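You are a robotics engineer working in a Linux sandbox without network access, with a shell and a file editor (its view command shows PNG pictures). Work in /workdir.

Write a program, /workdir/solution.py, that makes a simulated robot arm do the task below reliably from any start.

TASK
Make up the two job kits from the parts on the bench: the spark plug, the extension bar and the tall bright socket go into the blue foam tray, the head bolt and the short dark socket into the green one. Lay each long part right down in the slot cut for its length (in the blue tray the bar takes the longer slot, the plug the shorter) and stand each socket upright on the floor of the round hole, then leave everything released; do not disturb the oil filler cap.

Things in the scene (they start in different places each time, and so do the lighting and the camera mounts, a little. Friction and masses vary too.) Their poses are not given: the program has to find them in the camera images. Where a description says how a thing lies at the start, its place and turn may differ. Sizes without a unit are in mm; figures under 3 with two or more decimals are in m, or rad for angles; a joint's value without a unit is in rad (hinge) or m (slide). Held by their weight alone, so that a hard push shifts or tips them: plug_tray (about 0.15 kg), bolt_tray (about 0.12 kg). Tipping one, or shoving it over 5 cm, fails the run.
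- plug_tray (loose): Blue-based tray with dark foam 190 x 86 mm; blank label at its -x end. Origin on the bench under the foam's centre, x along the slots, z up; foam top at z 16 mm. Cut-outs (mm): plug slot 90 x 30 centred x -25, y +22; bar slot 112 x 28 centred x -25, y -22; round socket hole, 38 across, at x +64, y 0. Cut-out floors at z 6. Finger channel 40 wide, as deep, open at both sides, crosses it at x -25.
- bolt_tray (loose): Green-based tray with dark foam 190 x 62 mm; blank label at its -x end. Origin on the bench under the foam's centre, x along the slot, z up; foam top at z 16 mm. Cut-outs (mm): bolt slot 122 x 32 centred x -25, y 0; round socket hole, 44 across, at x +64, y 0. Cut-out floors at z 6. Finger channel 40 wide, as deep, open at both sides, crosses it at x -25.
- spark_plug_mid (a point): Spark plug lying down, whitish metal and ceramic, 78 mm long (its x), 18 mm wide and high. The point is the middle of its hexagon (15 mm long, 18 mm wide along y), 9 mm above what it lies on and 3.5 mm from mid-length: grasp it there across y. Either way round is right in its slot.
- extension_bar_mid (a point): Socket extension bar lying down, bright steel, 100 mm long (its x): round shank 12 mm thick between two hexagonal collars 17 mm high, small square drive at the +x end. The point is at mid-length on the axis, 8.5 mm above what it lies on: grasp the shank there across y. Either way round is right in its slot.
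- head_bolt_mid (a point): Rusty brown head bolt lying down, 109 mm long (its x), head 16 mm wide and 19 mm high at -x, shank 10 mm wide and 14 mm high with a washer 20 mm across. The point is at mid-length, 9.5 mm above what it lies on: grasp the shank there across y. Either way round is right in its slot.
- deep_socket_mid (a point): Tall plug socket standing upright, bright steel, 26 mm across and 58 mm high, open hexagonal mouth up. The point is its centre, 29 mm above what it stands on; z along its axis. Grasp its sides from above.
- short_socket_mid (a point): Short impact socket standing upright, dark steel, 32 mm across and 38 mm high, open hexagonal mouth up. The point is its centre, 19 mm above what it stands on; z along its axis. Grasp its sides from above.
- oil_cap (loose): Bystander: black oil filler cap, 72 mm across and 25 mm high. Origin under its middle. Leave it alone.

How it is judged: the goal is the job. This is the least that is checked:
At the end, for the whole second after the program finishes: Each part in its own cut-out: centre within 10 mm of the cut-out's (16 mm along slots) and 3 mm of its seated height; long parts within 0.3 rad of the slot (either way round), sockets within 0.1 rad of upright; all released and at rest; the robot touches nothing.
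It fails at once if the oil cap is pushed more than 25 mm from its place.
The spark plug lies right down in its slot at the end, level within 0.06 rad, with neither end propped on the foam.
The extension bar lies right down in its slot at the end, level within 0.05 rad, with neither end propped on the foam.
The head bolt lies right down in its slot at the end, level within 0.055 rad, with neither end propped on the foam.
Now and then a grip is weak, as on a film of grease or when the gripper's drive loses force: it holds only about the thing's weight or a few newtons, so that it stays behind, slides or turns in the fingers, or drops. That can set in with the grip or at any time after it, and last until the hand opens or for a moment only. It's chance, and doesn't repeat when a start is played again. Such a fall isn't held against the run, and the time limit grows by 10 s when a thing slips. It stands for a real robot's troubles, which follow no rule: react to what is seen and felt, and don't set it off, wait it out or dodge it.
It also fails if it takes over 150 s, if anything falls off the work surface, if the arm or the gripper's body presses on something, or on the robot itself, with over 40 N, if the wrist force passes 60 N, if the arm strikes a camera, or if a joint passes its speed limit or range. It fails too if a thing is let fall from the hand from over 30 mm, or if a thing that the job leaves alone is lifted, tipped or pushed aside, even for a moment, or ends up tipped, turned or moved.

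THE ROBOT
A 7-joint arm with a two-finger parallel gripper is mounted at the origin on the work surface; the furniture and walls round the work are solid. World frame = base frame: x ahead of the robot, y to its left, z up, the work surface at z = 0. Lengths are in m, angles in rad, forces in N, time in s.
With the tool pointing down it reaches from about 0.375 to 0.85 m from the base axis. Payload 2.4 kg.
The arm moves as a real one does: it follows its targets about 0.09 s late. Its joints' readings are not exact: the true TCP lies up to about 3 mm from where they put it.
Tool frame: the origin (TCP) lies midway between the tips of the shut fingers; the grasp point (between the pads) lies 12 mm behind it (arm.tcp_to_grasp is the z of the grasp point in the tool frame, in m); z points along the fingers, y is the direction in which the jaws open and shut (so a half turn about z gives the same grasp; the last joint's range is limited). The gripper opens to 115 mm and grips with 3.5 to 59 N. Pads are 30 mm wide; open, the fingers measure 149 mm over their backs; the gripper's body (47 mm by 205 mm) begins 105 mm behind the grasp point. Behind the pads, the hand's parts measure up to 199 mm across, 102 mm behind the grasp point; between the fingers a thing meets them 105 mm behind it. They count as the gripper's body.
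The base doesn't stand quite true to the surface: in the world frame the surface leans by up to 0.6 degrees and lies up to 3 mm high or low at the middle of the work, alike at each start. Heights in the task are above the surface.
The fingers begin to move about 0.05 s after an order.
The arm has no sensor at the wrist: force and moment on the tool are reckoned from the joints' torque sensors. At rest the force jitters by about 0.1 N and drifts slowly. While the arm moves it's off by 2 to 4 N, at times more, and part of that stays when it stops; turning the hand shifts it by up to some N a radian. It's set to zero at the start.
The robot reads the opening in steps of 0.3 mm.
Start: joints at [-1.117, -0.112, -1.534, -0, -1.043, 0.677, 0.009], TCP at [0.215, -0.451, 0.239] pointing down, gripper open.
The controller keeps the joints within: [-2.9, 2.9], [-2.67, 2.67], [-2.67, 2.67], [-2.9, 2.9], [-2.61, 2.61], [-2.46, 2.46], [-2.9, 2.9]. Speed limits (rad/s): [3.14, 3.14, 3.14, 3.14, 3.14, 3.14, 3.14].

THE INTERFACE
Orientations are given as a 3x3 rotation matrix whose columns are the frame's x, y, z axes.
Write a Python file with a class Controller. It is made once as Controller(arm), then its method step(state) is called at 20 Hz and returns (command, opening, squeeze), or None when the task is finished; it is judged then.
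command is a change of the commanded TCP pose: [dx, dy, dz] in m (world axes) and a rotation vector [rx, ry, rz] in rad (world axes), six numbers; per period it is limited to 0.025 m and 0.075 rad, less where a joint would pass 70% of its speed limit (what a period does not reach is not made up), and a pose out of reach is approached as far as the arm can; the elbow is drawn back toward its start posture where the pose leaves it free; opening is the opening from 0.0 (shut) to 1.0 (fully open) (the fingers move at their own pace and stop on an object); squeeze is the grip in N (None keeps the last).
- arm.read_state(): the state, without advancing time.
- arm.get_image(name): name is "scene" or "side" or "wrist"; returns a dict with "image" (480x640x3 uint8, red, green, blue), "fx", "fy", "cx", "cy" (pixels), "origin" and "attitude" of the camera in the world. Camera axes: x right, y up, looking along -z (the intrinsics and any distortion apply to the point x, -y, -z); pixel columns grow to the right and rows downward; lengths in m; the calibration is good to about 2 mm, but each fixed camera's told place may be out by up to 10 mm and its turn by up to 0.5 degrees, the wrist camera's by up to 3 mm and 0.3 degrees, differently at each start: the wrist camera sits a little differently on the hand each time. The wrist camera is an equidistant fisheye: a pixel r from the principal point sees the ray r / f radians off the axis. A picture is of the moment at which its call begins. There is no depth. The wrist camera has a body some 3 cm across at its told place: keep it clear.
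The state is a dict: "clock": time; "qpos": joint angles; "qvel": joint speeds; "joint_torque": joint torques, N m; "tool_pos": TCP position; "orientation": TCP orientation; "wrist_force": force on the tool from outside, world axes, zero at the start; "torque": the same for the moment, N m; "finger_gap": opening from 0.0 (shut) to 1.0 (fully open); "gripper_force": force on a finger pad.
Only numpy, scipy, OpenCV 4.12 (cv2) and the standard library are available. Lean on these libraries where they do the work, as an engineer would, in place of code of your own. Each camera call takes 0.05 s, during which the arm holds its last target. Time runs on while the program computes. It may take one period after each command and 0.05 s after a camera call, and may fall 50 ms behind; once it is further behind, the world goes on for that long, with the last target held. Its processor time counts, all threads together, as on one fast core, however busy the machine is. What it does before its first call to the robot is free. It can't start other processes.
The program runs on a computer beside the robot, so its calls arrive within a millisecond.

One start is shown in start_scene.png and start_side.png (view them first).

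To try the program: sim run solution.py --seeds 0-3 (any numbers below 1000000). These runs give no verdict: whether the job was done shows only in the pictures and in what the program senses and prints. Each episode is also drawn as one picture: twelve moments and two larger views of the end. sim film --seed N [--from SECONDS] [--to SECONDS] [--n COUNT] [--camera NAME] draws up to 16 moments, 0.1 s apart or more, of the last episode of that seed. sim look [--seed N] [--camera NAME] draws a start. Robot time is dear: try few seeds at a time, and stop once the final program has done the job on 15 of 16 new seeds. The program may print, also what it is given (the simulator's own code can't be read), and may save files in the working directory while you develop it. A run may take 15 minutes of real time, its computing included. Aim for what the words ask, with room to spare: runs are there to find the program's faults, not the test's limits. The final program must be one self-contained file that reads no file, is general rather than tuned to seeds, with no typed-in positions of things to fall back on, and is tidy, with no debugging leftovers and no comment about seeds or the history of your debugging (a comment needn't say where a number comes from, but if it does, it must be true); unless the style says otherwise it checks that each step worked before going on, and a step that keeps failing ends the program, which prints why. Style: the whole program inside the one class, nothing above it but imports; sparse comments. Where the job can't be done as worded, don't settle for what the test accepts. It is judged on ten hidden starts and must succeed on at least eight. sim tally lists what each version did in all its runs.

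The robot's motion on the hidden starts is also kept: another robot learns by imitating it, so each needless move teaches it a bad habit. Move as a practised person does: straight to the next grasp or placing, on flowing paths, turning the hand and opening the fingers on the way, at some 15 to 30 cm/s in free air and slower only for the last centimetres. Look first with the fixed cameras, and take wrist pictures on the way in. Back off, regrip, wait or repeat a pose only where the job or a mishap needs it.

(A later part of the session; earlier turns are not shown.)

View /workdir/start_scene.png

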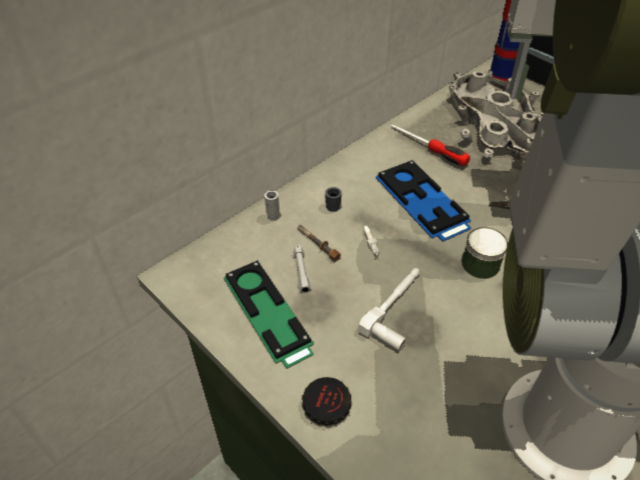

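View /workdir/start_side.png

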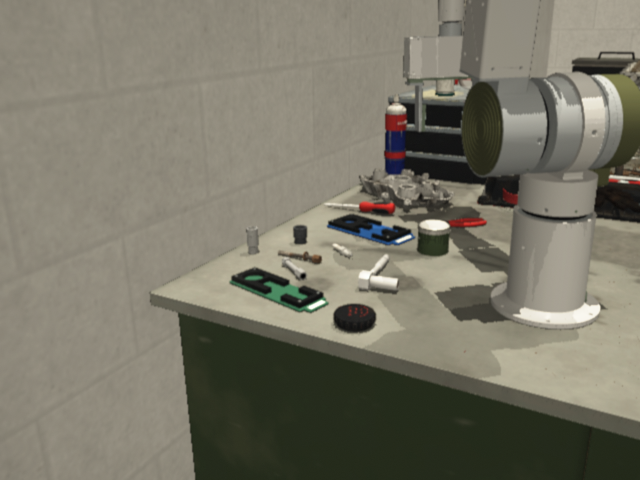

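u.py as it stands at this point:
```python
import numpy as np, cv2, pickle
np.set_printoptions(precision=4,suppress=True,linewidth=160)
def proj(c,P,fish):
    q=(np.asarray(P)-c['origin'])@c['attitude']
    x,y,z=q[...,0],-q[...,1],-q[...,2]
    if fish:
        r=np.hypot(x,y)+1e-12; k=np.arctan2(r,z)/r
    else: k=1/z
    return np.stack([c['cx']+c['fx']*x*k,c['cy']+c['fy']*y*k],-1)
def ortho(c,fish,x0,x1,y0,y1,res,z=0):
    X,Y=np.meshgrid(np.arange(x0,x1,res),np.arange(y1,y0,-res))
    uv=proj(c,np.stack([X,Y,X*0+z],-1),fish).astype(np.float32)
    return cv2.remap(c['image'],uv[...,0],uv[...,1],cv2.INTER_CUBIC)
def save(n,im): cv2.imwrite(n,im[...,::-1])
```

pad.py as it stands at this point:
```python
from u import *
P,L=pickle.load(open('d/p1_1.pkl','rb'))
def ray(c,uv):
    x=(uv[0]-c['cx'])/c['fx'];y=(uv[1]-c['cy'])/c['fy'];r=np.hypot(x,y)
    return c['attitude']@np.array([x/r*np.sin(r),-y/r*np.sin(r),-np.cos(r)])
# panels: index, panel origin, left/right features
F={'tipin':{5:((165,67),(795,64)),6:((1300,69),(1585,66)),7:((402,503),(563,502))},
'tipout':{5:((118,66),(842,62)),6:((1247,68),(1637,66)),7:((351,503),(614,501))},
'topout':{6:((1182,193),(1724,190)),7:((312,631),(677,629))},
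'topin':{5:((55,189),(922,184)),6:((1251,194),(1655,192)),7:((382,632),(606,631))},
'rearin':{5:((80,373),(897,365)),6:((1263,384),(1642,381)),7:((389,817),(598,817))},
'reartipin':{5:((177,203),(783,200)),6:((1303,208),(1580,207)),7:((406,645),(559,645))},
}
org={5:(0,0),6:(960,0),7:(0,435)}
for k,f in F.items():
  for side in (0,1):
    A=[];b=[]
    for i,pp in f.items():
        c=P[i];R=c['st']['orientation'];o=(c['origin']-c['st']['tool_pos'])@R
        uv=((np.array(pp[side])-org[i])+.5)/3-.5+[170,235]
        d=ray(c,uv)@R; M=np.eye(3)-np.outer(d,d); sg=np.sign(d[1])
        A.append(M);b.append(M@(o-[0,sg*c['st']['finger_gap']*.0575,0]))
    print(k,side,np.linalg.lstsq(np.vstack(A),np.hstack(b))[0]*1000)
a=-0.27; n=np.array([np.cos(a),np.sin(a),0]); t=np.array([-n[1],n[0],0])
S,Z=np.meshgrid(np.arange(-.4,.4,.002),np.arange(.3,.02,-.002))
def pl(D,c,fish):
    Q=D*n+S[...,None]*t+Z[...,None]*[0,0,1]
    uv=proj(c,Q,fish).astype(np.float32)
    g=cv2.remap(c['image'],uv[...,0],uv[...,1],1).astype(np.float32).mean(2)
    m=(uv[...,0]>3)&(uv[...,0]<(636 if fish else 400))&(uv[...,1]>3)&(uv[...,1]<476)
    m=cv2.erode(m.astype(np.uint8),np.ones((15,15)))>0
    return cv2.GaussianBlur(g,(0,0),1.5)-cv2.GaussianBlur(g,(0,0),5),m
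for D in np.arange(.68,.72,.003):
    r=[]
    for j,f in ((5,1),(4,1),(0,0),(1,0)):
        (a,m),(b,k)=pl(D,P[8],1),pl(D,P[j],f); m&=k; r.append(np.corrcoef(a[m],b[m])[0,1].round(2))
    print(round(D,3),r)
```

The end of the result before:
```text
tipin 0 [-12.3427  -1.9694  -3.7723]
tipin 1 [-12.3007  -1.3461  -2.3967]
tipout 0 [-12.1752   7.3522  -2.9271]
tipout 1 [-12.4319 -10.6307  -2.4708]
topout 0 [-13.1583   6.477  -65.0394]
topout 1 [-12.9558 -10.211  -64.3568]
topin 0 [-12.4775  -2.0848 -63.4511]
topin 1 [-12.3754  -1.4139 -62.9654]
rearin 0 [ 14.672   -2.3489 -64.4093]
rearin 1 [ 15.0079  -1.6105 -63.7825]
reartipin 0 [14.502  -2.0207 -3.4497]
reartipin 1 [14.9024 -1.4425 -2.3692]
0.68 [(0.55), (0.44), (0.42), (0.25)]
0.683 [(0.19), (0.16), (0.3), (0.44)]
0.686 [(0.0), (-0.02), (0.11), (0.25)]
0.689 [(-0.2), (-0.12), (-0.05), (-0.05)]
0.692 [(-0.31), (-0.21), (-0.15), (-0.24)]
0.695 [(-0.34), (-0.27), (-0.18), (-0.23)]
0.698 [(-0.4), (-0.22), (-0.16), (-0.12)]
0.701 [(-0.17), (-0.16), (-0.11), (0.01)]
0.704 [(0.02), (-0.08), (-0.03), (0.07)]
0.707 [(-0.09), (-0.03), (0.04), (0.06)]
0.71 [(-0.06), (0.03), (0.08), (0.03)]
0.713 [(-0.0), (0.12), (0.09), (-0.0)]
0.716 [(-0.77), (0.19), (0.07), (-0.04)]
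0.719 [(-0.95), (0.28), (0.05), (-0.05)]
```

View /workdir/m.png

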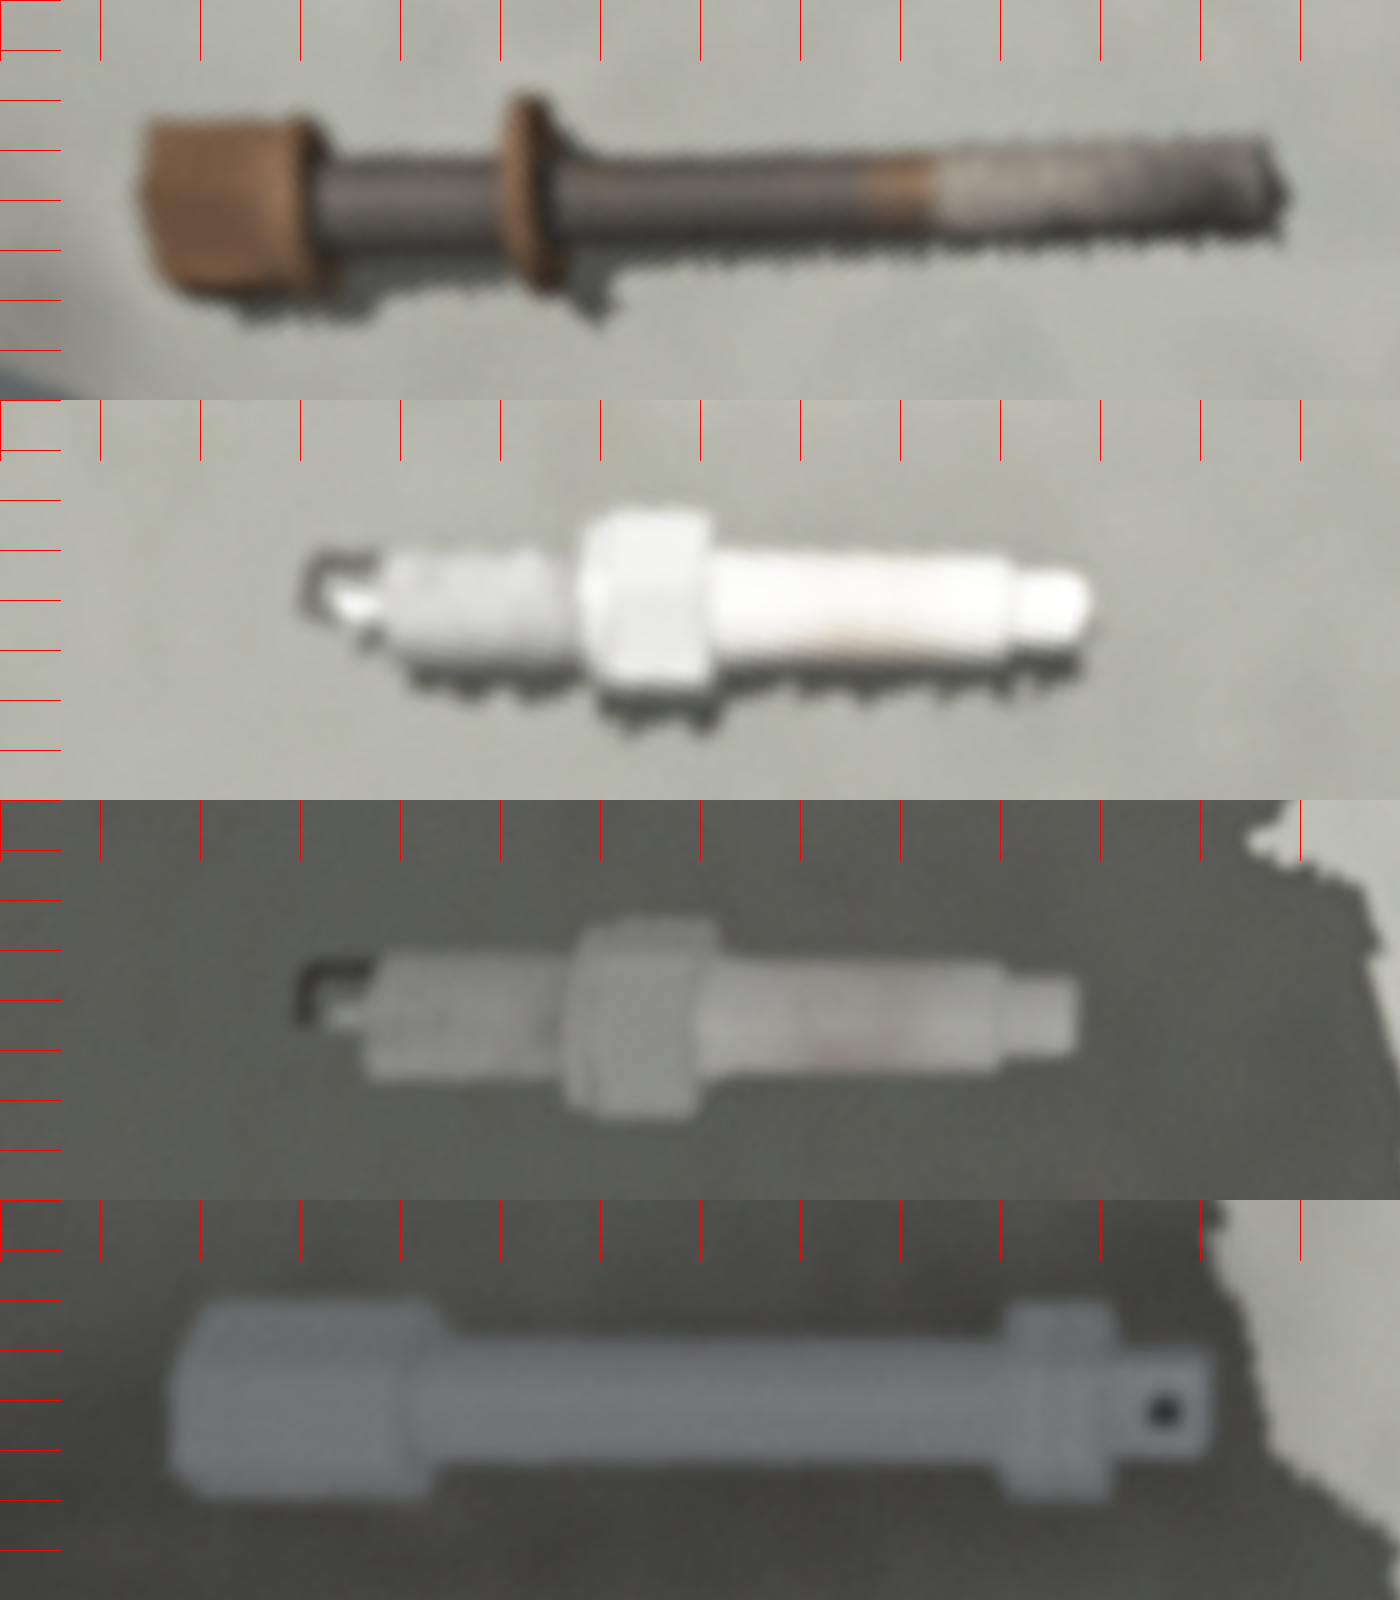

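```bash
cd /workdir; sed -i 's/np.arange(.68,.72,.003)/np.arange(.655,.69,.003)/' pad.py; python3 pad.py 2>&1 | sed 's/np.float64//g' | tail -12; python3 -c "
from u import *
P,L=pickle.load(open('d/p1_1.pkl','rb'))
a=-0.27; n=np.array([np.cos(a),np.sin(a),0]); t=np.array([-n[1],n[0],0])
S,D=np.meshgrid(np.arange(.35,-.35,-.0005),np.arange(.72,.53,-.0005))
o=[]
for i in (8,5,11):
  uv=proj(P[i],D[...,None]*n+S[...,None]*t,1).astype(np.float32)
  im=cv2.remap(P[i]['image'],uv[...,0],uv[...,1],2)
  for k in range(0,380,20): cv2.line(im,(700,k),(720,k),(255,0,0),1)
  o.append(im)
save('m.png',np.vstack(o))"
```

View /workdir/m.png

```text
0.655 [(0.11), (0.13), (-0.03), (-0.02)]
0.658 [(0.22), (-0.02), (-0.05), (-0.01)]
0.661 [(-0.14), (-0.37), (-0.13), (-0.01)]
0.664 [(0.09), (0.18), (-0.21), (0.02)]
0.667 [(0.31), (0.43), (-0.24), (0.03)]
0.67 [(0.59), (0.81), (0.03), (-0.05)]
0.673 [(0.84), (0.95), (0.34), (-0.27)]
0.676 [(0.82), (0.8), (0.41), (-0.23)]
0.679 [(0.64), (0.54), (0.44), (0.13)]
0.682 [(0.31), (0.24), (0.35), (0.41)]
0.685 [(0.07), (0.04), (0.17), (0.34)]
0.688 [(-0.13), (-0.08), (-0.01), (0.04)]
```

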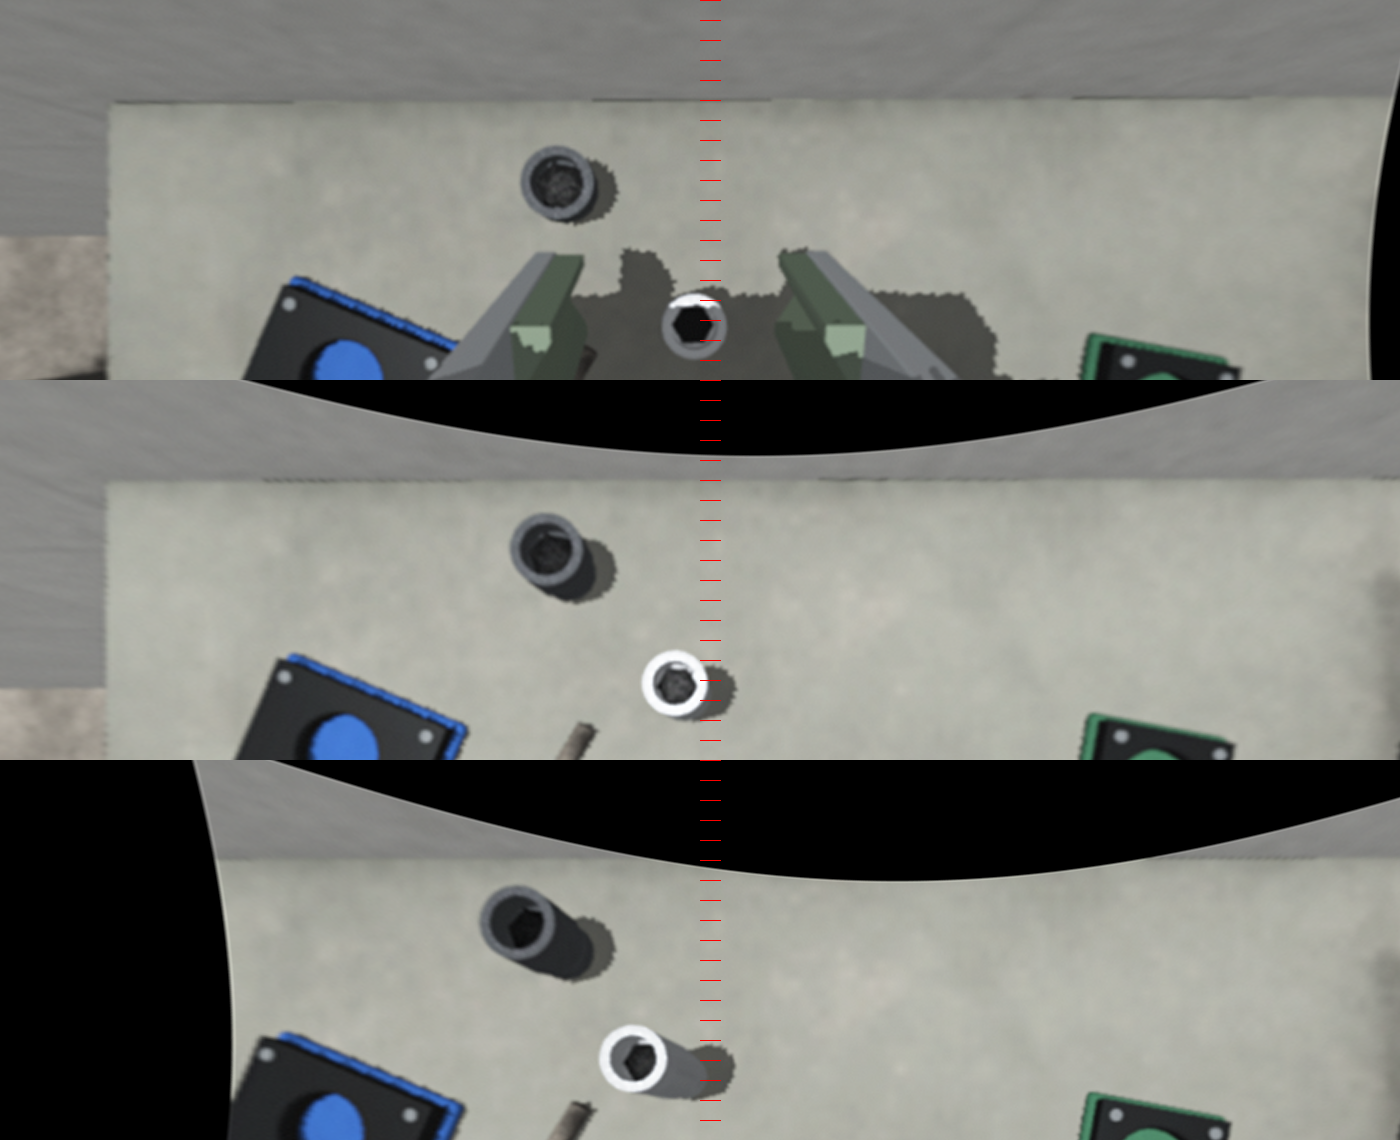

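```bash
cd /workdir; cat > head.py <<'E'
import itertools

import cv2
import numpy as np
from scipy.spatial.transform import Rotation


class Controller:
    """Kits five parts into two foam trays.

    Things are found by fitting their known outlines to image edges. A pose is
    (x, y, z, yaw, pitch): a part's centre and axis, or a tray's origin and x axis.
    """

    # Outlines and cut-outs are in mm, all else in m. A profile lists cylinders (from, to, radius).
    # cue weighs how a part differs from its background in log red/green, blue/green and brightness.
    PARTS = {
        "spark plug": dict(
            profile=[(-32, -11.5, 6), (-11.5, 1.5, 9.5), (1.5, 31, 5.5), (31, 39, 4)],
            cue=(0, 60, 14), rest=0.009, width=0.018, half=0.039, hold=-0.002,
            tray="blue", seat=(-25, 22), upright=False),
        "extension bar": dict(
            profile=[(-50, -27, 9.5), (-27, 31, 6), (31, 41, 9.5), (41, 50, 4.8)],
            cue=(0, 90, 7), rest=0.0085, width=0.012, half=0.05, hold=0.0,
            tray="blue", seat=(-25, -22), upright=False),
        "head bolt": dict(
            profile=[(-54.5, -39, 8.3), (-39, -20, 4.7), (-20, -17, 10), (-17, 54.5, 4.7)],
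            cue=(120, 0, -3), rest=0.0095, width=0.010, half=0.0545, hold=0.001,
            tray="green", seat=(-25, 0), upright=False),
        "tall socket": dict(
            profile=[(-29, 29, 13)], bore=8.7,
            cue=(0, 90, 3), rest=0.029, width=0.026, half=0.029, hold=0.0,
            tray="blue", seat=(64, 0), upright=True),
        "short socket": dict(
            profile=[(-19, 19, 16)], bore=11.5,
            cue=(0, 70, -2), rest=0.019, width=0.032, half=0.019, hold=0.0,
            tray="green", seat=(64, 0), upright=True),
    }
    TRAYS = {
        "blue": dict(half=43, slots=[(90, 30, 22), (112, 28, -22)], hole=19, hue=(-0.5, -0.5, 1)),
        "green": dict(half=31, slots=[(122, 32, 0)], hole=22, hue=(-0.7, 1, -0.3)),
    }
    FLOOR, FOAM = 0.006, 0.016
    OPENING, PERIOD = 0.115, 0.05
    UP = np.array([0.0, 0.0, 1.0])
    # The workshop wall behind the bench: heading of its normal and distance from the base.
    WALL_YAW, WALL_DIST = -0.27, 0.672
    OUT = np.array([np.cos(WALL_YAW), np.sin(WALL_YAW), 0.0])

E
cat > vision.py <<'E'
    # ---------------------------------------------------------------- outlines

    @staticmethod
    def axis(pose):
        yaw, pitch = pose[3:]
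        return np.array([np.cos(yaw) * np.cos(pitch), np.sin(yaw) * np.cos(pitch), np.sin(pitch)])

    @staticmethod
    def turn(yaw):
        return Rotation.from_rotvec([0, 0, yaw]).as_matrix()

    def part_rims(self, part):
        """Points round each step of the profile: x, radius, angle, facing, radius of the next step."""
        profile = part["profile"]
        radii = [0] + [r for _, _, r in profile] + [0]
        angles = np.linspace(0, 2 * np.pi, 40 if part["upright"] else 24, endpoint=False) + 0.07
        rims, sides = [], []
        for i, (lo, hi, r) in enumerate(profile):
            for x, facing, beside in ((lo, -1, radii[i]), (hi, 1, radii[i + 2])):
                rims += [(x / 1e3, r / 1e3, a, facing) for a in angles if r * abs(np.cos(a)) > beside + 0.5 * (beside > 0)]
            sides += [(x / 1e3, r / 1e3, s) for x in np.arange(lo + 2.5, hi - 2, 4) for s in (-1, 1)]
        return np.array(rims), np.array(sides)

    def part_outline(self, name, pose, eye):
        """Silhouette seen from eye: points, tangents, outward directions and cue weights."""
        part, (rims, sides) = self.PARTS[name], self.shapes[name]
        centre, u = pose[:3], self.axis(pose)
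        s = np.cross(u, eye - centre + 1e-7)
        off_axis = np.linalg.norm(s) / np.linalg.norm(eye - centre)
        s /= np.linalg.norm(s)
        w = np.cross(s, u)
        x, r, angle, facing = rims.T[:, :, None]
        radial = np.cos(angle) * s + np.sin(angle) * w
        tangent = np.cos(angle) * w - np.sin(angle) * s
        points = centre + x * u + r * radial
        cap_seen = ((eye - points) @ u) * facing[:, 0] > 0
        keep = cap_seen != (np.sum((eye - points) * radial, axis=1) > 0)
        groups = [(points[keep], tangent[keep], (radial + facing * u)[keep], part["cue"])]
        x, r, side = sides[:len(sides) * (off_axis > 0.25)].T[:, :, None]
        groups.append((centre + x * u + r * side * s, np.tile(u, (len(x), 1)), side * s, part["cue"]))
        if "bore" in part:
            mouth = np.flatnonzero(cap_seen & (facing[:, 0] > 0))[::2]
            groups.append((centre + part["half"] * u + part["bore"] / 1e3 * radial[mouth],
                           tangent[mouth], radial[mouth], (0, 0, -10)))
        cues = np.vstack([np.tile(g[3], (len(g[0]), 1)) for g in groups])
        return *(np.vstack([g[k] for g in groups]) for k in range(3)), cues

    def tray_walls(self, tray):
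        """Points along the walls of the cut-outs, with directions into the foam."""
        walls = []
        for length, width, y in tray["slots"]:
            for end, side in itertools.product((-1, 1), repeat=2):
                walls += [(-25 + end * x, y + side * width / 2, 0, side) for x in np.arange(23, length / 2 - 2, 5)]
                walls += [(-25 + end * length / 2, y + side * d, end, 0) for d in np.arange(2, width / 2 - 2, 3)]
        for y in np.arange(2 - tray["half"], tray["half"] - 1, 3):
            if all(abs(y - mid) > width / 2 + 1.5 for _, width, mid in tray["slots"]):
                walls += [(-25 + end * 20, y, end, 0) for end in (-1, 1)]
        for a in np.linspace(0, 2 * np.pi, 40, endpoint=False):
            walls.append((64 + tray["hole"] * np.cos(a), tray["hole"] * np.sin(a), np.cos(a), np.sin(a)))
        walls = np.array(walls)
        return np.pad(walls[:, :2] / 1e3, ((0, 0), (0, 1))), np.pad(walls[:, 2:], ((0, 0), (0, 1)))

    def tray_outline(self, name, pose, eye):
        """The coloured floor ends at the foot of a wall that is seen, at the top of one that is not."""
        points, outward = (a @ self.turn(pose[3]).T for a in self.shapes[name])
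        points = points + pose[:3]
        seen = np.sum((eye - points) * outward, axis=1) < 0
        points[:, 2] += np.where(seen, self.FLOOR, self.FOAM)
        return points, np.cross(self.UP, outward), outward, np.full((len(points), 1), 0.12)

    def pad_outline(self, view, pose):
        """Edges of the green finger pads, shifted by pose[:3]."""
        back, rows = view["gap"] / 2 + 0.0085, []
        for side in (-1, 1):
            rows += [(-0.0137, side * back, z, 0, 0, 1, 0, side, 0) for z in np.linspace(-0.004, -0.058, 16)]
            rows += [(x, side * back, -0.062, 1, 0, 0, 0, side, 0) for x in np.linspace(-0.011, 0.011, 8)]
            for y in side * (back - np.linspace(0.0015, 0.007, 6)):
                rows += [(-0.0137, y, -0.001, 0, 1, 0, -1, 0, 0), (0.0137, y, -0.062, 0, 1, 0, 1, 0, 0)]
        points, tangent, outward = (a @ view["rot"].T for a in np.hsplit(np.array(rows), 3))
        return points + view["pos"] + pose[:3], tangent, outward, np.tile((-20, -20, 0), (len(rows), 1))

    # ------------------------------------------------------------------ vision

    def make_view(self, camera, picture, state):
        view = dict(picture, wrist=camera == "wrist", pos=state["tool_pos"], rot=state["orientation"],
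                    gap=state["finger_gap"] * self.OPENING, edges={})
        if view["wrist"]:
            view["origin"] = view["origin"] + view["rot"] @ self.camera_shift
        view["smooth"] = cv2.GaussianBlur(view["image"].astype(np.float32), (5, 5), 0.8)
        return view

    @staticmethod
    def project(view, points):
        q = ((points - view["origin"]) @ view["attitude"]).astype(np.float32)
        x, y, z = q[..., 0], -q[..., 1], -q[..., 2]
        if view["wrist"]:
            r = np.sqrt(x * x + y * y) + 1e-9
            k = np.arctan2(r, z) / r
        else:
            k = 1 / z
        return np.stack([view["cx"] + view["fx"] * k * x, view["cy"] + view["fy"] * k * y], -1).astype(np.float32)

    def visible(self, view, points):
        """Which points are in the picture and not behind the hand."""
        uv = self.project(view, points)
        ok = np.all((uv > 3) & (uv < (636, 476)), axis=-1)
        if view["wrist"]:
            eye = (view["origin"] - view["pos"]) @ view["rot"]
            local = (points - view["pos"]) @ view["rot"]
            slope = (local[:, :2] - eye[:2]) / (local[:, 2:] - eye[2])
            ok &= slope[:, 0] < 0.6
            for z in np.linspace(0, -0.11, 12):
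                x, y = np.abs(eye[:2] + slope * (z - eye[2])).T
                thick = 0.016 - 0.14 * z if z > -0.095 else 0.06
                inside = (x < 0.0155) & (y > view["gap"] / 2 - 0.0005) & (y < view["gap"] / 2 + thick)
                ok &= ~(inside & (local[:, 2] > z))
        return ok

    @staticmethod
    def colours(rgb):
        """Log red/green and blue/green, which shadows leave alone, and log brightness."""
        mix = np.array([[1, -1, 0], [0, -1, 1], [0.7, 0.15, 0.15]], np.float32)
        return cv2.transform(cv2.log(rgb + 6), mix)

    def gradients(self, view, name):
        key = name if name in self.TRAYS else "parts"
        if key not in view["edges"]:
            if name in self.TRAYS:
                image = cv2.transform(view["smooth"], np.float32([self.TRAYS[name]["hue"]]))
            else:
                image = self.colours(view["smooth"])
            view["edges"][key] = [cv2.Sobel(image, -1, i, 1 - i, scale=0.125) for i in (1, 0)]
        return view["edges"][key]

    def outline(self, view, name, pose):
        """The outline's points, and weights that turn image gradients there into edge strength."""
        if name in self.PARTS:
            points, tangent, outward, cues = self.part_outline(name, pose, view["origin"])
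        elif name in self.TRAYS:
            points, tangent, outward, cues = self.tray_outline(name, pose, view["origin"])
        else:
            points, tangent, outward, cues = self.pad_outline(view, pose)
        across = np.cross(tangent, points - view["origin"])
        across *= 0.01 * np.sign(np.sum(across * outward, axis=1, keepdims=True))
        normal = self.project(view, points + across) - self.project(view, points)
        normal /= np.linalg.norm(normal, axis=1, keepdims=True) + 1e-9
        return points, (-normal.T[:, :, None] * cues).astype(np.float32)

    def edge_scores(self, view, name, uv, weights):
        """Mean edge strength, 0 to 1, for each row of pixel positions."""
        strength = 0
        for gradient, weight in zip(self.gradients(view, name), weights):
            strength = strength + cv2.remap(gradient, uv, None, cv2.INTER_LINEAR).reshape(len(uv), *weight.shape) * weight
        strength = np.maximum(strength, 0) @ np.ones(weights.shape[2], np.float32)
        return np.mean(strength / (1 + strength), axis=1)

    def fit(self, view, name, pose, span):
        """Best pose within span of the given one, with its score and the share of the outline in view."""
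        pose, span = np.array(pose, float), np.array(span, float)
        free = np.flatnonzero(span)
        step = np.array([1.0, 1.0, 4.0, 20.0, 40.0]) * (0.0013 if view["wrist"] else 0.002)
        counts = np.ceil(span / step)
        for level in range(5):
            if level < 2:
                points, weights = self.outline(view, name, pose)
                seen = self.visible(view, points) | (name == "pads")
                if seen.mean() < 0.3:
                    return pose, 0.0, seen.mean()
                points, weights = points[seen], weights[:, seen]
                arm = points - pose[:3]
                level_axis = np.array([np.sin(pose[3]), -np.cos(pose[3]), 0])
                moves = [*np.eye(3), np.cross(self.UP, arm), np.cross(level_axis, arm)]
                uv = self.project(view, points)
                slopes = np.array([(self.project(view, points + 0.002 * moves[k]) - uv).ravel() / 0.002 for k in free])
            axes = [np.arange(-counts[k], counts[k] + 1) * step[k] for k in free]
            grid = np.stack(np.meshgrid(*axes), -1).reshape(-1, len(free)).astype(np.float32)
            trials = uv + (grid @ slopes).reshape(len(grid), -1, 2)
            scores = self.edge_scores(view, name, trials, weights)
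            best = np.argmax(scores)
            pose[free] += grid[best]
            uv, step, counts = trials[best], step / 2, np.full(5, 2 if len(free) < 5 else 1)
        return pose, float(scores[best]), seen.mean()

    def bench_colours(self, view, z):
        """A grid over the reachable bench at height z, and its colours relative to the bare bench."""
        x, y = np.meshgrid(np.arange(0.2, 0.8, 0.003), np.arange(-0.55, 0.3, 0.003))
        grid = np.stack([x, y, np.full_like(x, z)], -1)
        colour = self.colours(cv2.remap(view["smooth"], self.project(view, grid), None, cv2.INTER_LINEAR))
        ok = (np.hypot(x, y) > 0.36) & (grid @ self.OUT < self.WALL_DIST - 0.008)
        grid, colour = grid[ok], colour[ok]
        ok = self.visible(view, grid)
        grid, colour = grid[ok], colour[ok]
        return grid, colour - np.median(colour, axis=0)

    def search(self, view, name, starts, keep=4):
        """Scores every (pose, centres) start and fits the best few distinct ones, best first."""
        found = []
        for pose, centres in starts:
            points, weights = self.outline(view, name, pose)
            uv = self.project(view, points[::2] + (centres - pose[:3])[:, None])
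            scores = self.edge_scores(view, name, uv, weights[:, ::2])
            found += [(scores[i], np.r_[centres[i], pose[3:]]) for i in np.argsort(-scores)[:3]]
        chosen = []
        for _, pose in sorted(found, key=lambda f: -f[0]):
            if len(chosen) < keep and all(np.linalg.norm(pose[:3] - c[:3]) > 0.012
                                          or self.axis(pose) @ self.axis(c) < 0.8 for c in chosen):
                chosen.append(pose)
        fits = [self.fit(view, name, pose, (0.005, 0.005, 0, 0.1 * (pose[4] < 1), 0))[:2] for pose in chosen]
        return sorted(fits, key=lambda f: -f[1])

    def search_tray(self, view, name):
        grid, colour = self.bench_colours(view, self.FLOOR)
        red, blue = colour[:, 0], colour[:, 1]
        floor = grid[(red < -0.25) & ((blue > 0.3) == (name == "blue"))]
        if len(floor) < 100:
            return []
        floor = floor[np.linalg.norm(floor - np.median(floor, axis=0), axis=1) < 0.13]
        middle = floor.mean(axis=0) * (1, 1, 0)
        along = np.linalg.eigh(np.cov(floor[:, :2].T))[1][:, 1]
        steps = np.arange(-0.03, 0.031, 0.003)
        centres = middle + np.array([(x, y, 0) for x in steps for y in steps])
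        yaws = np.arctan2(along[1], along[0]) + np.add.outer((0, np.pi), (-0.12, -0.06, 0, 0.06, 0.12)).ravel()
        return self.search(view, name, [(np.r_[middle, yaw, 0], centres) for yaw in yaws], keep=2)

    def search_part(self, view, name, allowed, base=0.0, lying=False):
        """Looks for a part resting at height base wherever its colour shows and allowed(points) holds."""
        part = self.PARTS[name]
        upright = part["upright"] and not lying
        grid, colour = self.bench_colours(view, base + (part["width"] / 2 if part["upright"] and lying else part["rest"]))
        red, blue, bright = colour.T
        if name == "head bolt":
            likely = (red > 0.04) & (red < 0.6)
        elif name == "short socket":
            likely = (blue > 0.05) & (abs(red) < 0.15) & (bright < -0.3)
        else:
            likely = ((blue > 0.035) | (bright > 0.2) & (blue > 0.01)) & (abs(red) < 0.12)
        centres = grid[likely & allowed(grid)]
        if not len(centres):
            return []
        if upright:
            tile = np.round(centres[:, :2] / 0.05) @ (1, 100)
            groups = [centres[tile == t] for t in np.unique(tile)]
            starts = [(np.r_[g.mean(axis=0), 0, np.pi / 2], g) for g in groups]
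        else:
            yaws = np.linspace(0, 2 * np.pi, 50, endpoint=False)
            starts = [(np.r_[centres.mean(axis=0), yaw, 0], centres) for yaw in yaws]
        return self.search(view, name, starts)

    def on_tray(self, points, margin=0.0):
        inside = np.zeros(len(points), bool)
        for name, tray in self.TRAYS.items():
            pose = self.poses[name]
            x, y, _ = ((points - pose[:3]) @ self.turn(pose[3])).T
            inside |= (abs(x) < 0.095 + margin) & (abs(y) < tray["half"] / 1e3 + margin)
        return inside

    def survey(self, view):
        """Finds the trays and parts in a fixed camera's picture. Returns what is missing, if anything."""
        for name in self.TRAYS:
            fits = self.search_tray(view, name)
            if not fits or fits[0][1] < 0.25:
                return f"the {name} tray"
            self.poses[name] = fits[0][0]
        middle = (self.poses["blue"][:3] + self.poses["green"][:3]) / 2

        def allowed(points):
            return (np.linalg.norm(points - middle, axis=1) < 0.25) & ~self.on_tray(points, 0.008)

        options = [self.search_part(view, name, allowed) for name in self.PARTS]
        self.options = options
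        best, best_score = None, 0
        for choice in itertools.product(*options):
            score = sum(score for _, score in choice)
            if score > best_score and all(np.linalg.norm(a[0][:2] - b[0][:2]) > 0.028
                                          for a, b in itertools.combinations(choice, 2)):
                best, best_score = choice, score
        if best is None or min(score for _, score in best) < 0.3:
            return "all five parts"
        self.poses.update({name: pose for name, (pose, _) in zip(self.PARTS, best)})
        return None

    def calibrate(self, view):
        """The pads' true place is known, so where they appear gives the error in the camera's place."""
        shift, score, _ = self.fit(view, "pads", np.zeros(5), (0.005, 0.005, 0.005, 0, 0))
        if score > 0.3:
            self.camera_shift = self.camera_shift - shift[:3] @ view["rot"]
        return score

E
cat > vt.py <<'E'
from u import *
import time
src=open('head.py').read()+open('vision.py').read()+'''
    def __init__(self):
        cv2.setNumThreads(1)
        self.shapes={n:self.part_rims(p) for n,p in self.PARTS.items()}|{n:self.tray_walls(p) for n,p in self.TRAYS.items()}
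        self.poses={}; self.camera_shift=np.zeros(3)
'''
exec(src)
def draw(C,v,items,k=2):
    im=cv2.resize(v['image'],None,fx=k,fy=k,interpolation=cv2.INTER_CUBIC)
    for n,p in items:
        pts,w=C.outline(v,n,p); ok=C.visible(v,pts)
        for (x,y),o in zip(C.project(v,pts),ok): cv2.circle(im,(int((x+.5)*k),int((y+.5)*k)),1,(255,0,0) if o else (255,255,0),-1)
    return im
if __name__=='__main__':
  P,L=pickle.load(open('d/p1_1.pkl','rb'))
  C=Controller(); V=lambda c:C.make_view(c['name'],c,c['st'])
  t=time.process_time(); v=V(P[0]); print(C.survey(v),time.process_time()-t)
  for n,o in zip(C.PARTS,C.options): print(n,[(p[[0,1,3]].round(3),round(s,2)) for p,s in o])
  ims=[draw(C,v,C.poses.items())]
  for i in (2,3,4,5,6,7,8,11,12):
    C.camera_shift*=0; s=C.calibrate(V(P[i])); print(i,s,C.camera_shift*1000)
  C.camera_shift*=0; C.calibrate(V(P[2]))
  for n,p0 in C.poses.items():
    print(n,p0)
    for i in (3,4,5,6,7,8,11,12):
      t=time.process_time();v=V(P[i])
      p,s,f=C.fit(v,n,p0,(.016,.016,0,0.1*(p0[4]<1),0))
      if n in C.TRAYS: p,s,f=C.fit(v,n,p,(.003,.003,.005,0.02,0))
      if s: print('  ',i,p[:3]*1000,p[3].round(3),round(s,2),round(f,2),round(time.process_time()-t,3))
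      if i==5: C.poses[n]=p
  for i in (5,6,8): ims.append(draw(C,V(P[i]),[*C.poses.items(),('pads',np.zeros(5))]))
  save('m.png',np.vstack([np.hstack([i[:760] for i in ims[:2]]),np.hstack([i[:760] for i in ims[2:]])]))
E
python3 vt.py
```

View /workdir/m.png

```text
None 0.389407072
spark plug [(array([0.422, 0.12 , 4.208]), 0.77), (array([0.419, 0.112, 1.043]), 0.76), (array([ 0.393, -0.218,  6.069]), 0.62), (array([ 0.402, -0.221,  3.031]), 0.6)]
extension bar [(array([ 0.41 , -0.221,  6.074]), 0.73), (array([ 0.408, -0.221,  2.946]), 0.65), (array([0.413, 0.115, 0.887]), 0.53), (array([0.414, 0.114, 3.971]), 0.49)]
head bolt [(array([ 0.501, -0.058,  5.489]), 0.72), (array([ 0.499, -0.057,  2.319]), 0.54), (array([ 0.477, -0.033,  2.289]), 0.51), (array([ 0.459, -0.011,  2.274]), 0.5)]
tall socket [(array([ 0.54 , -0.149,  0.   ]), 0.65), (array([ 0.603, -0.093,  0.   ]), 0.45), (array([0.418, 0.108, 0.   ]), 0.36), (array([ 0.274, -0.254,  0.   ]), 0.31)]
short socket [(array([ 0.616, -0.109,  0.   ]), 0.61), (array([ 0.616, -0.111,  0.   ]), 0.56), (array([0.411, 0.099, 0.   ]), 0.39), (array([ 0.534, -0.143,  0.   ]), 0.22)]
2 0.5589547753334045 [-1.333   1.624   2.2639]
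3 0.5926497578620911 [-1.2239  1.6315  1.9566]
4 0.573128879070282 [-1.2418  1.6049  1.9589]
5 0.5679796934127808 [-1.2246  1.6099  1.9589]
6 0.5690217614173889 [-1.1214  1.6386  2.2863]
7 0.6009645462036133 [-1.4544  1.5959  1.6367]
8 0.5846863985061646 [-1.1578  1.6021  2.4132]
11 0.578665018081665 [-1.3023  1.6287  1.9623]
12 0.4927865266799927 [-0.7232  1.5541  4.2304]
blue [0.5077 0.0565 0.     5.6103 0.    ]
   3 [513.9547  67.0636   0.    ] 5.612 0.72 0.61 0.047
   4 [511.5984  64.2199   1.3   ] 5.597 0.73 1.0 0.083
   5 [510.6234  61.1324   3.575 ] 5.602 0.75 1.0 0.079
   6 [510.8672  62.1074  -0.325 ] 5.605 0.77 0.78 0.064
   7 [510.7047  61.1324   1.3   ] 5.614 0.74 0.82 0.064
   11 [511.5172  63.4886   1.3   ] 5.596 0.71 0.87 0.079
green [ 0.374  -0.3233  0.      5.8221  0.    ]
   3 [ 382.0342 -319.1205   -1.3   ] 5.825 0.65 1.0 0.076
   4 [ 380.8967 -319.4455   -0.975 ] 5.829 0.54 1.0 0.065
   5 [ 380.4092 -320.258    -2.275 ] 5.83 0.49 0.69 0.062
   6 [ 380.7342 -320.3393   -1.3   ] 5.84 0.61 0.95 0.05
   11 [ 380.8967 -320.1768   -1.3   ] 5.833 0.48 0.86 0.062
   12 [ 381.3842 -319.8518   -0.975 ] 5.825 0.52 0.56 0.035
spark plug [0.4216 0.1195 0.009  4.2076 0.    ]
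   4 [426.3375 130.7125   9.    ] 4.126 0.7 0.47 0.034
   5 [426.7438 127.625    9.    ] 4.069 0.65 0.64 0.062
extension bar [ 0.4096 -0.2213  0.0085  6.0744  0.    ]
   3 [ 415.6375 -213.775     8.5   ] 6.084 0.7 0.8 0.094
   4 [ 414.0937 -214.9937    8.5   ] 6.082 0.69 1.0 0.114
   5 [ 413.6062 -215.725     8.5   ] 6.081 0.7 1.0 0.092
   6 [ 414.0125 -216.2125    8.5   ] 6.084 0.67 1.0 0.081
   7 [ 413.3625 -216.4563    8.5   ] 6.094 0.67 1.0 0.082
   11 [ 413.9312 -215.8063    8.5   ] 6.081 0.73 0.53 0.048
   12 [ 414.3375 -215.075     8.5   ] 6.082 0.7 1.0 0.082
head bolt [ 0.5009 -0.0576  0.0095  5.4892  0.    ]
   3 [507.2125 -50.5562   9.5   ] 5.431 0.75 1.0 0.095
   4 [505.6688 -52.3437   9.5   ] 5.447 0.75 1.0 0.081
   5 [505.3437 -53.2375   9.5   ] 5.466 0.75 1.0 0.095
   6 [505.5063 -53.725    9.5   ] 5.481 0.71 0.93 0.109
   7 [505.8313 -54.05     9.5   ] 5.497 0.67 1.0 0.083
   11 [505.6688 -52.9938   9.5   ] 5.45 0.74 1.0 0.081
   12 [506.2375 -51.775    9.5   ] 5.429 0.74 1.0 0.094
tall socket [ 0.5403 -0.1486  0.029   0.      1.5708]
   3 [ 547.8875 -139.2      29.    ] 0.0 0.63 1.0 0.019
   4 [ 545.9375 -141.0688   29.    ] 0.0 0.62 1.0 0.029
   5 [ 545.3688 -142.3687   29.    ] 0.0 0.64 1.0 0.017
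   6 [ 544.7187 -144.3188   29.    ] 0.0 0.59 1.0 0.017
   7 [ 544.2312 -144.4      29.    ] 0.0 0.56 1.0 0.017
   8 [ 544.6375 -143.5875   29.    ] 0.0 0.66 1.0 0.016
   11 [ 545.6125 -141.8      29.    ] 0.0 0.59 1.0 0.029
   12 [ 546.5063 -140.3375   29.    ] 0.0 0.59 1.0 0.017
short socket [ 0.6158 -0.109   0.019   0.      1.5708]
   3 [624.0375 -98.0312  19.    ] 0.0 0.62 0.97 0.017
   4 [ 621.3563 -100.3875   19.    ] 0.0 0.59 1.0 0.017
   5 [ 620.1375 -102.175    19.    ] 0.0 0.58 1.0 0.017
   6 [ 619.4875 -103.15     19.    ] 0.0 0.56 1.0 0.017
   7 [ 621.0313 -106.8875   19.    ] 0.0 0.62 0.38 0.004
   8 [ 620.7063 -102.5      19.    ] 0.0 0.58 1.0 0.028
   11 [ 620.7875 -101.6063   19.    ] 0.0 0.55 1.0 0.017
   12 [622.9    -98.1125  19.    ] 0.0 0.58 0.53 0.016
```

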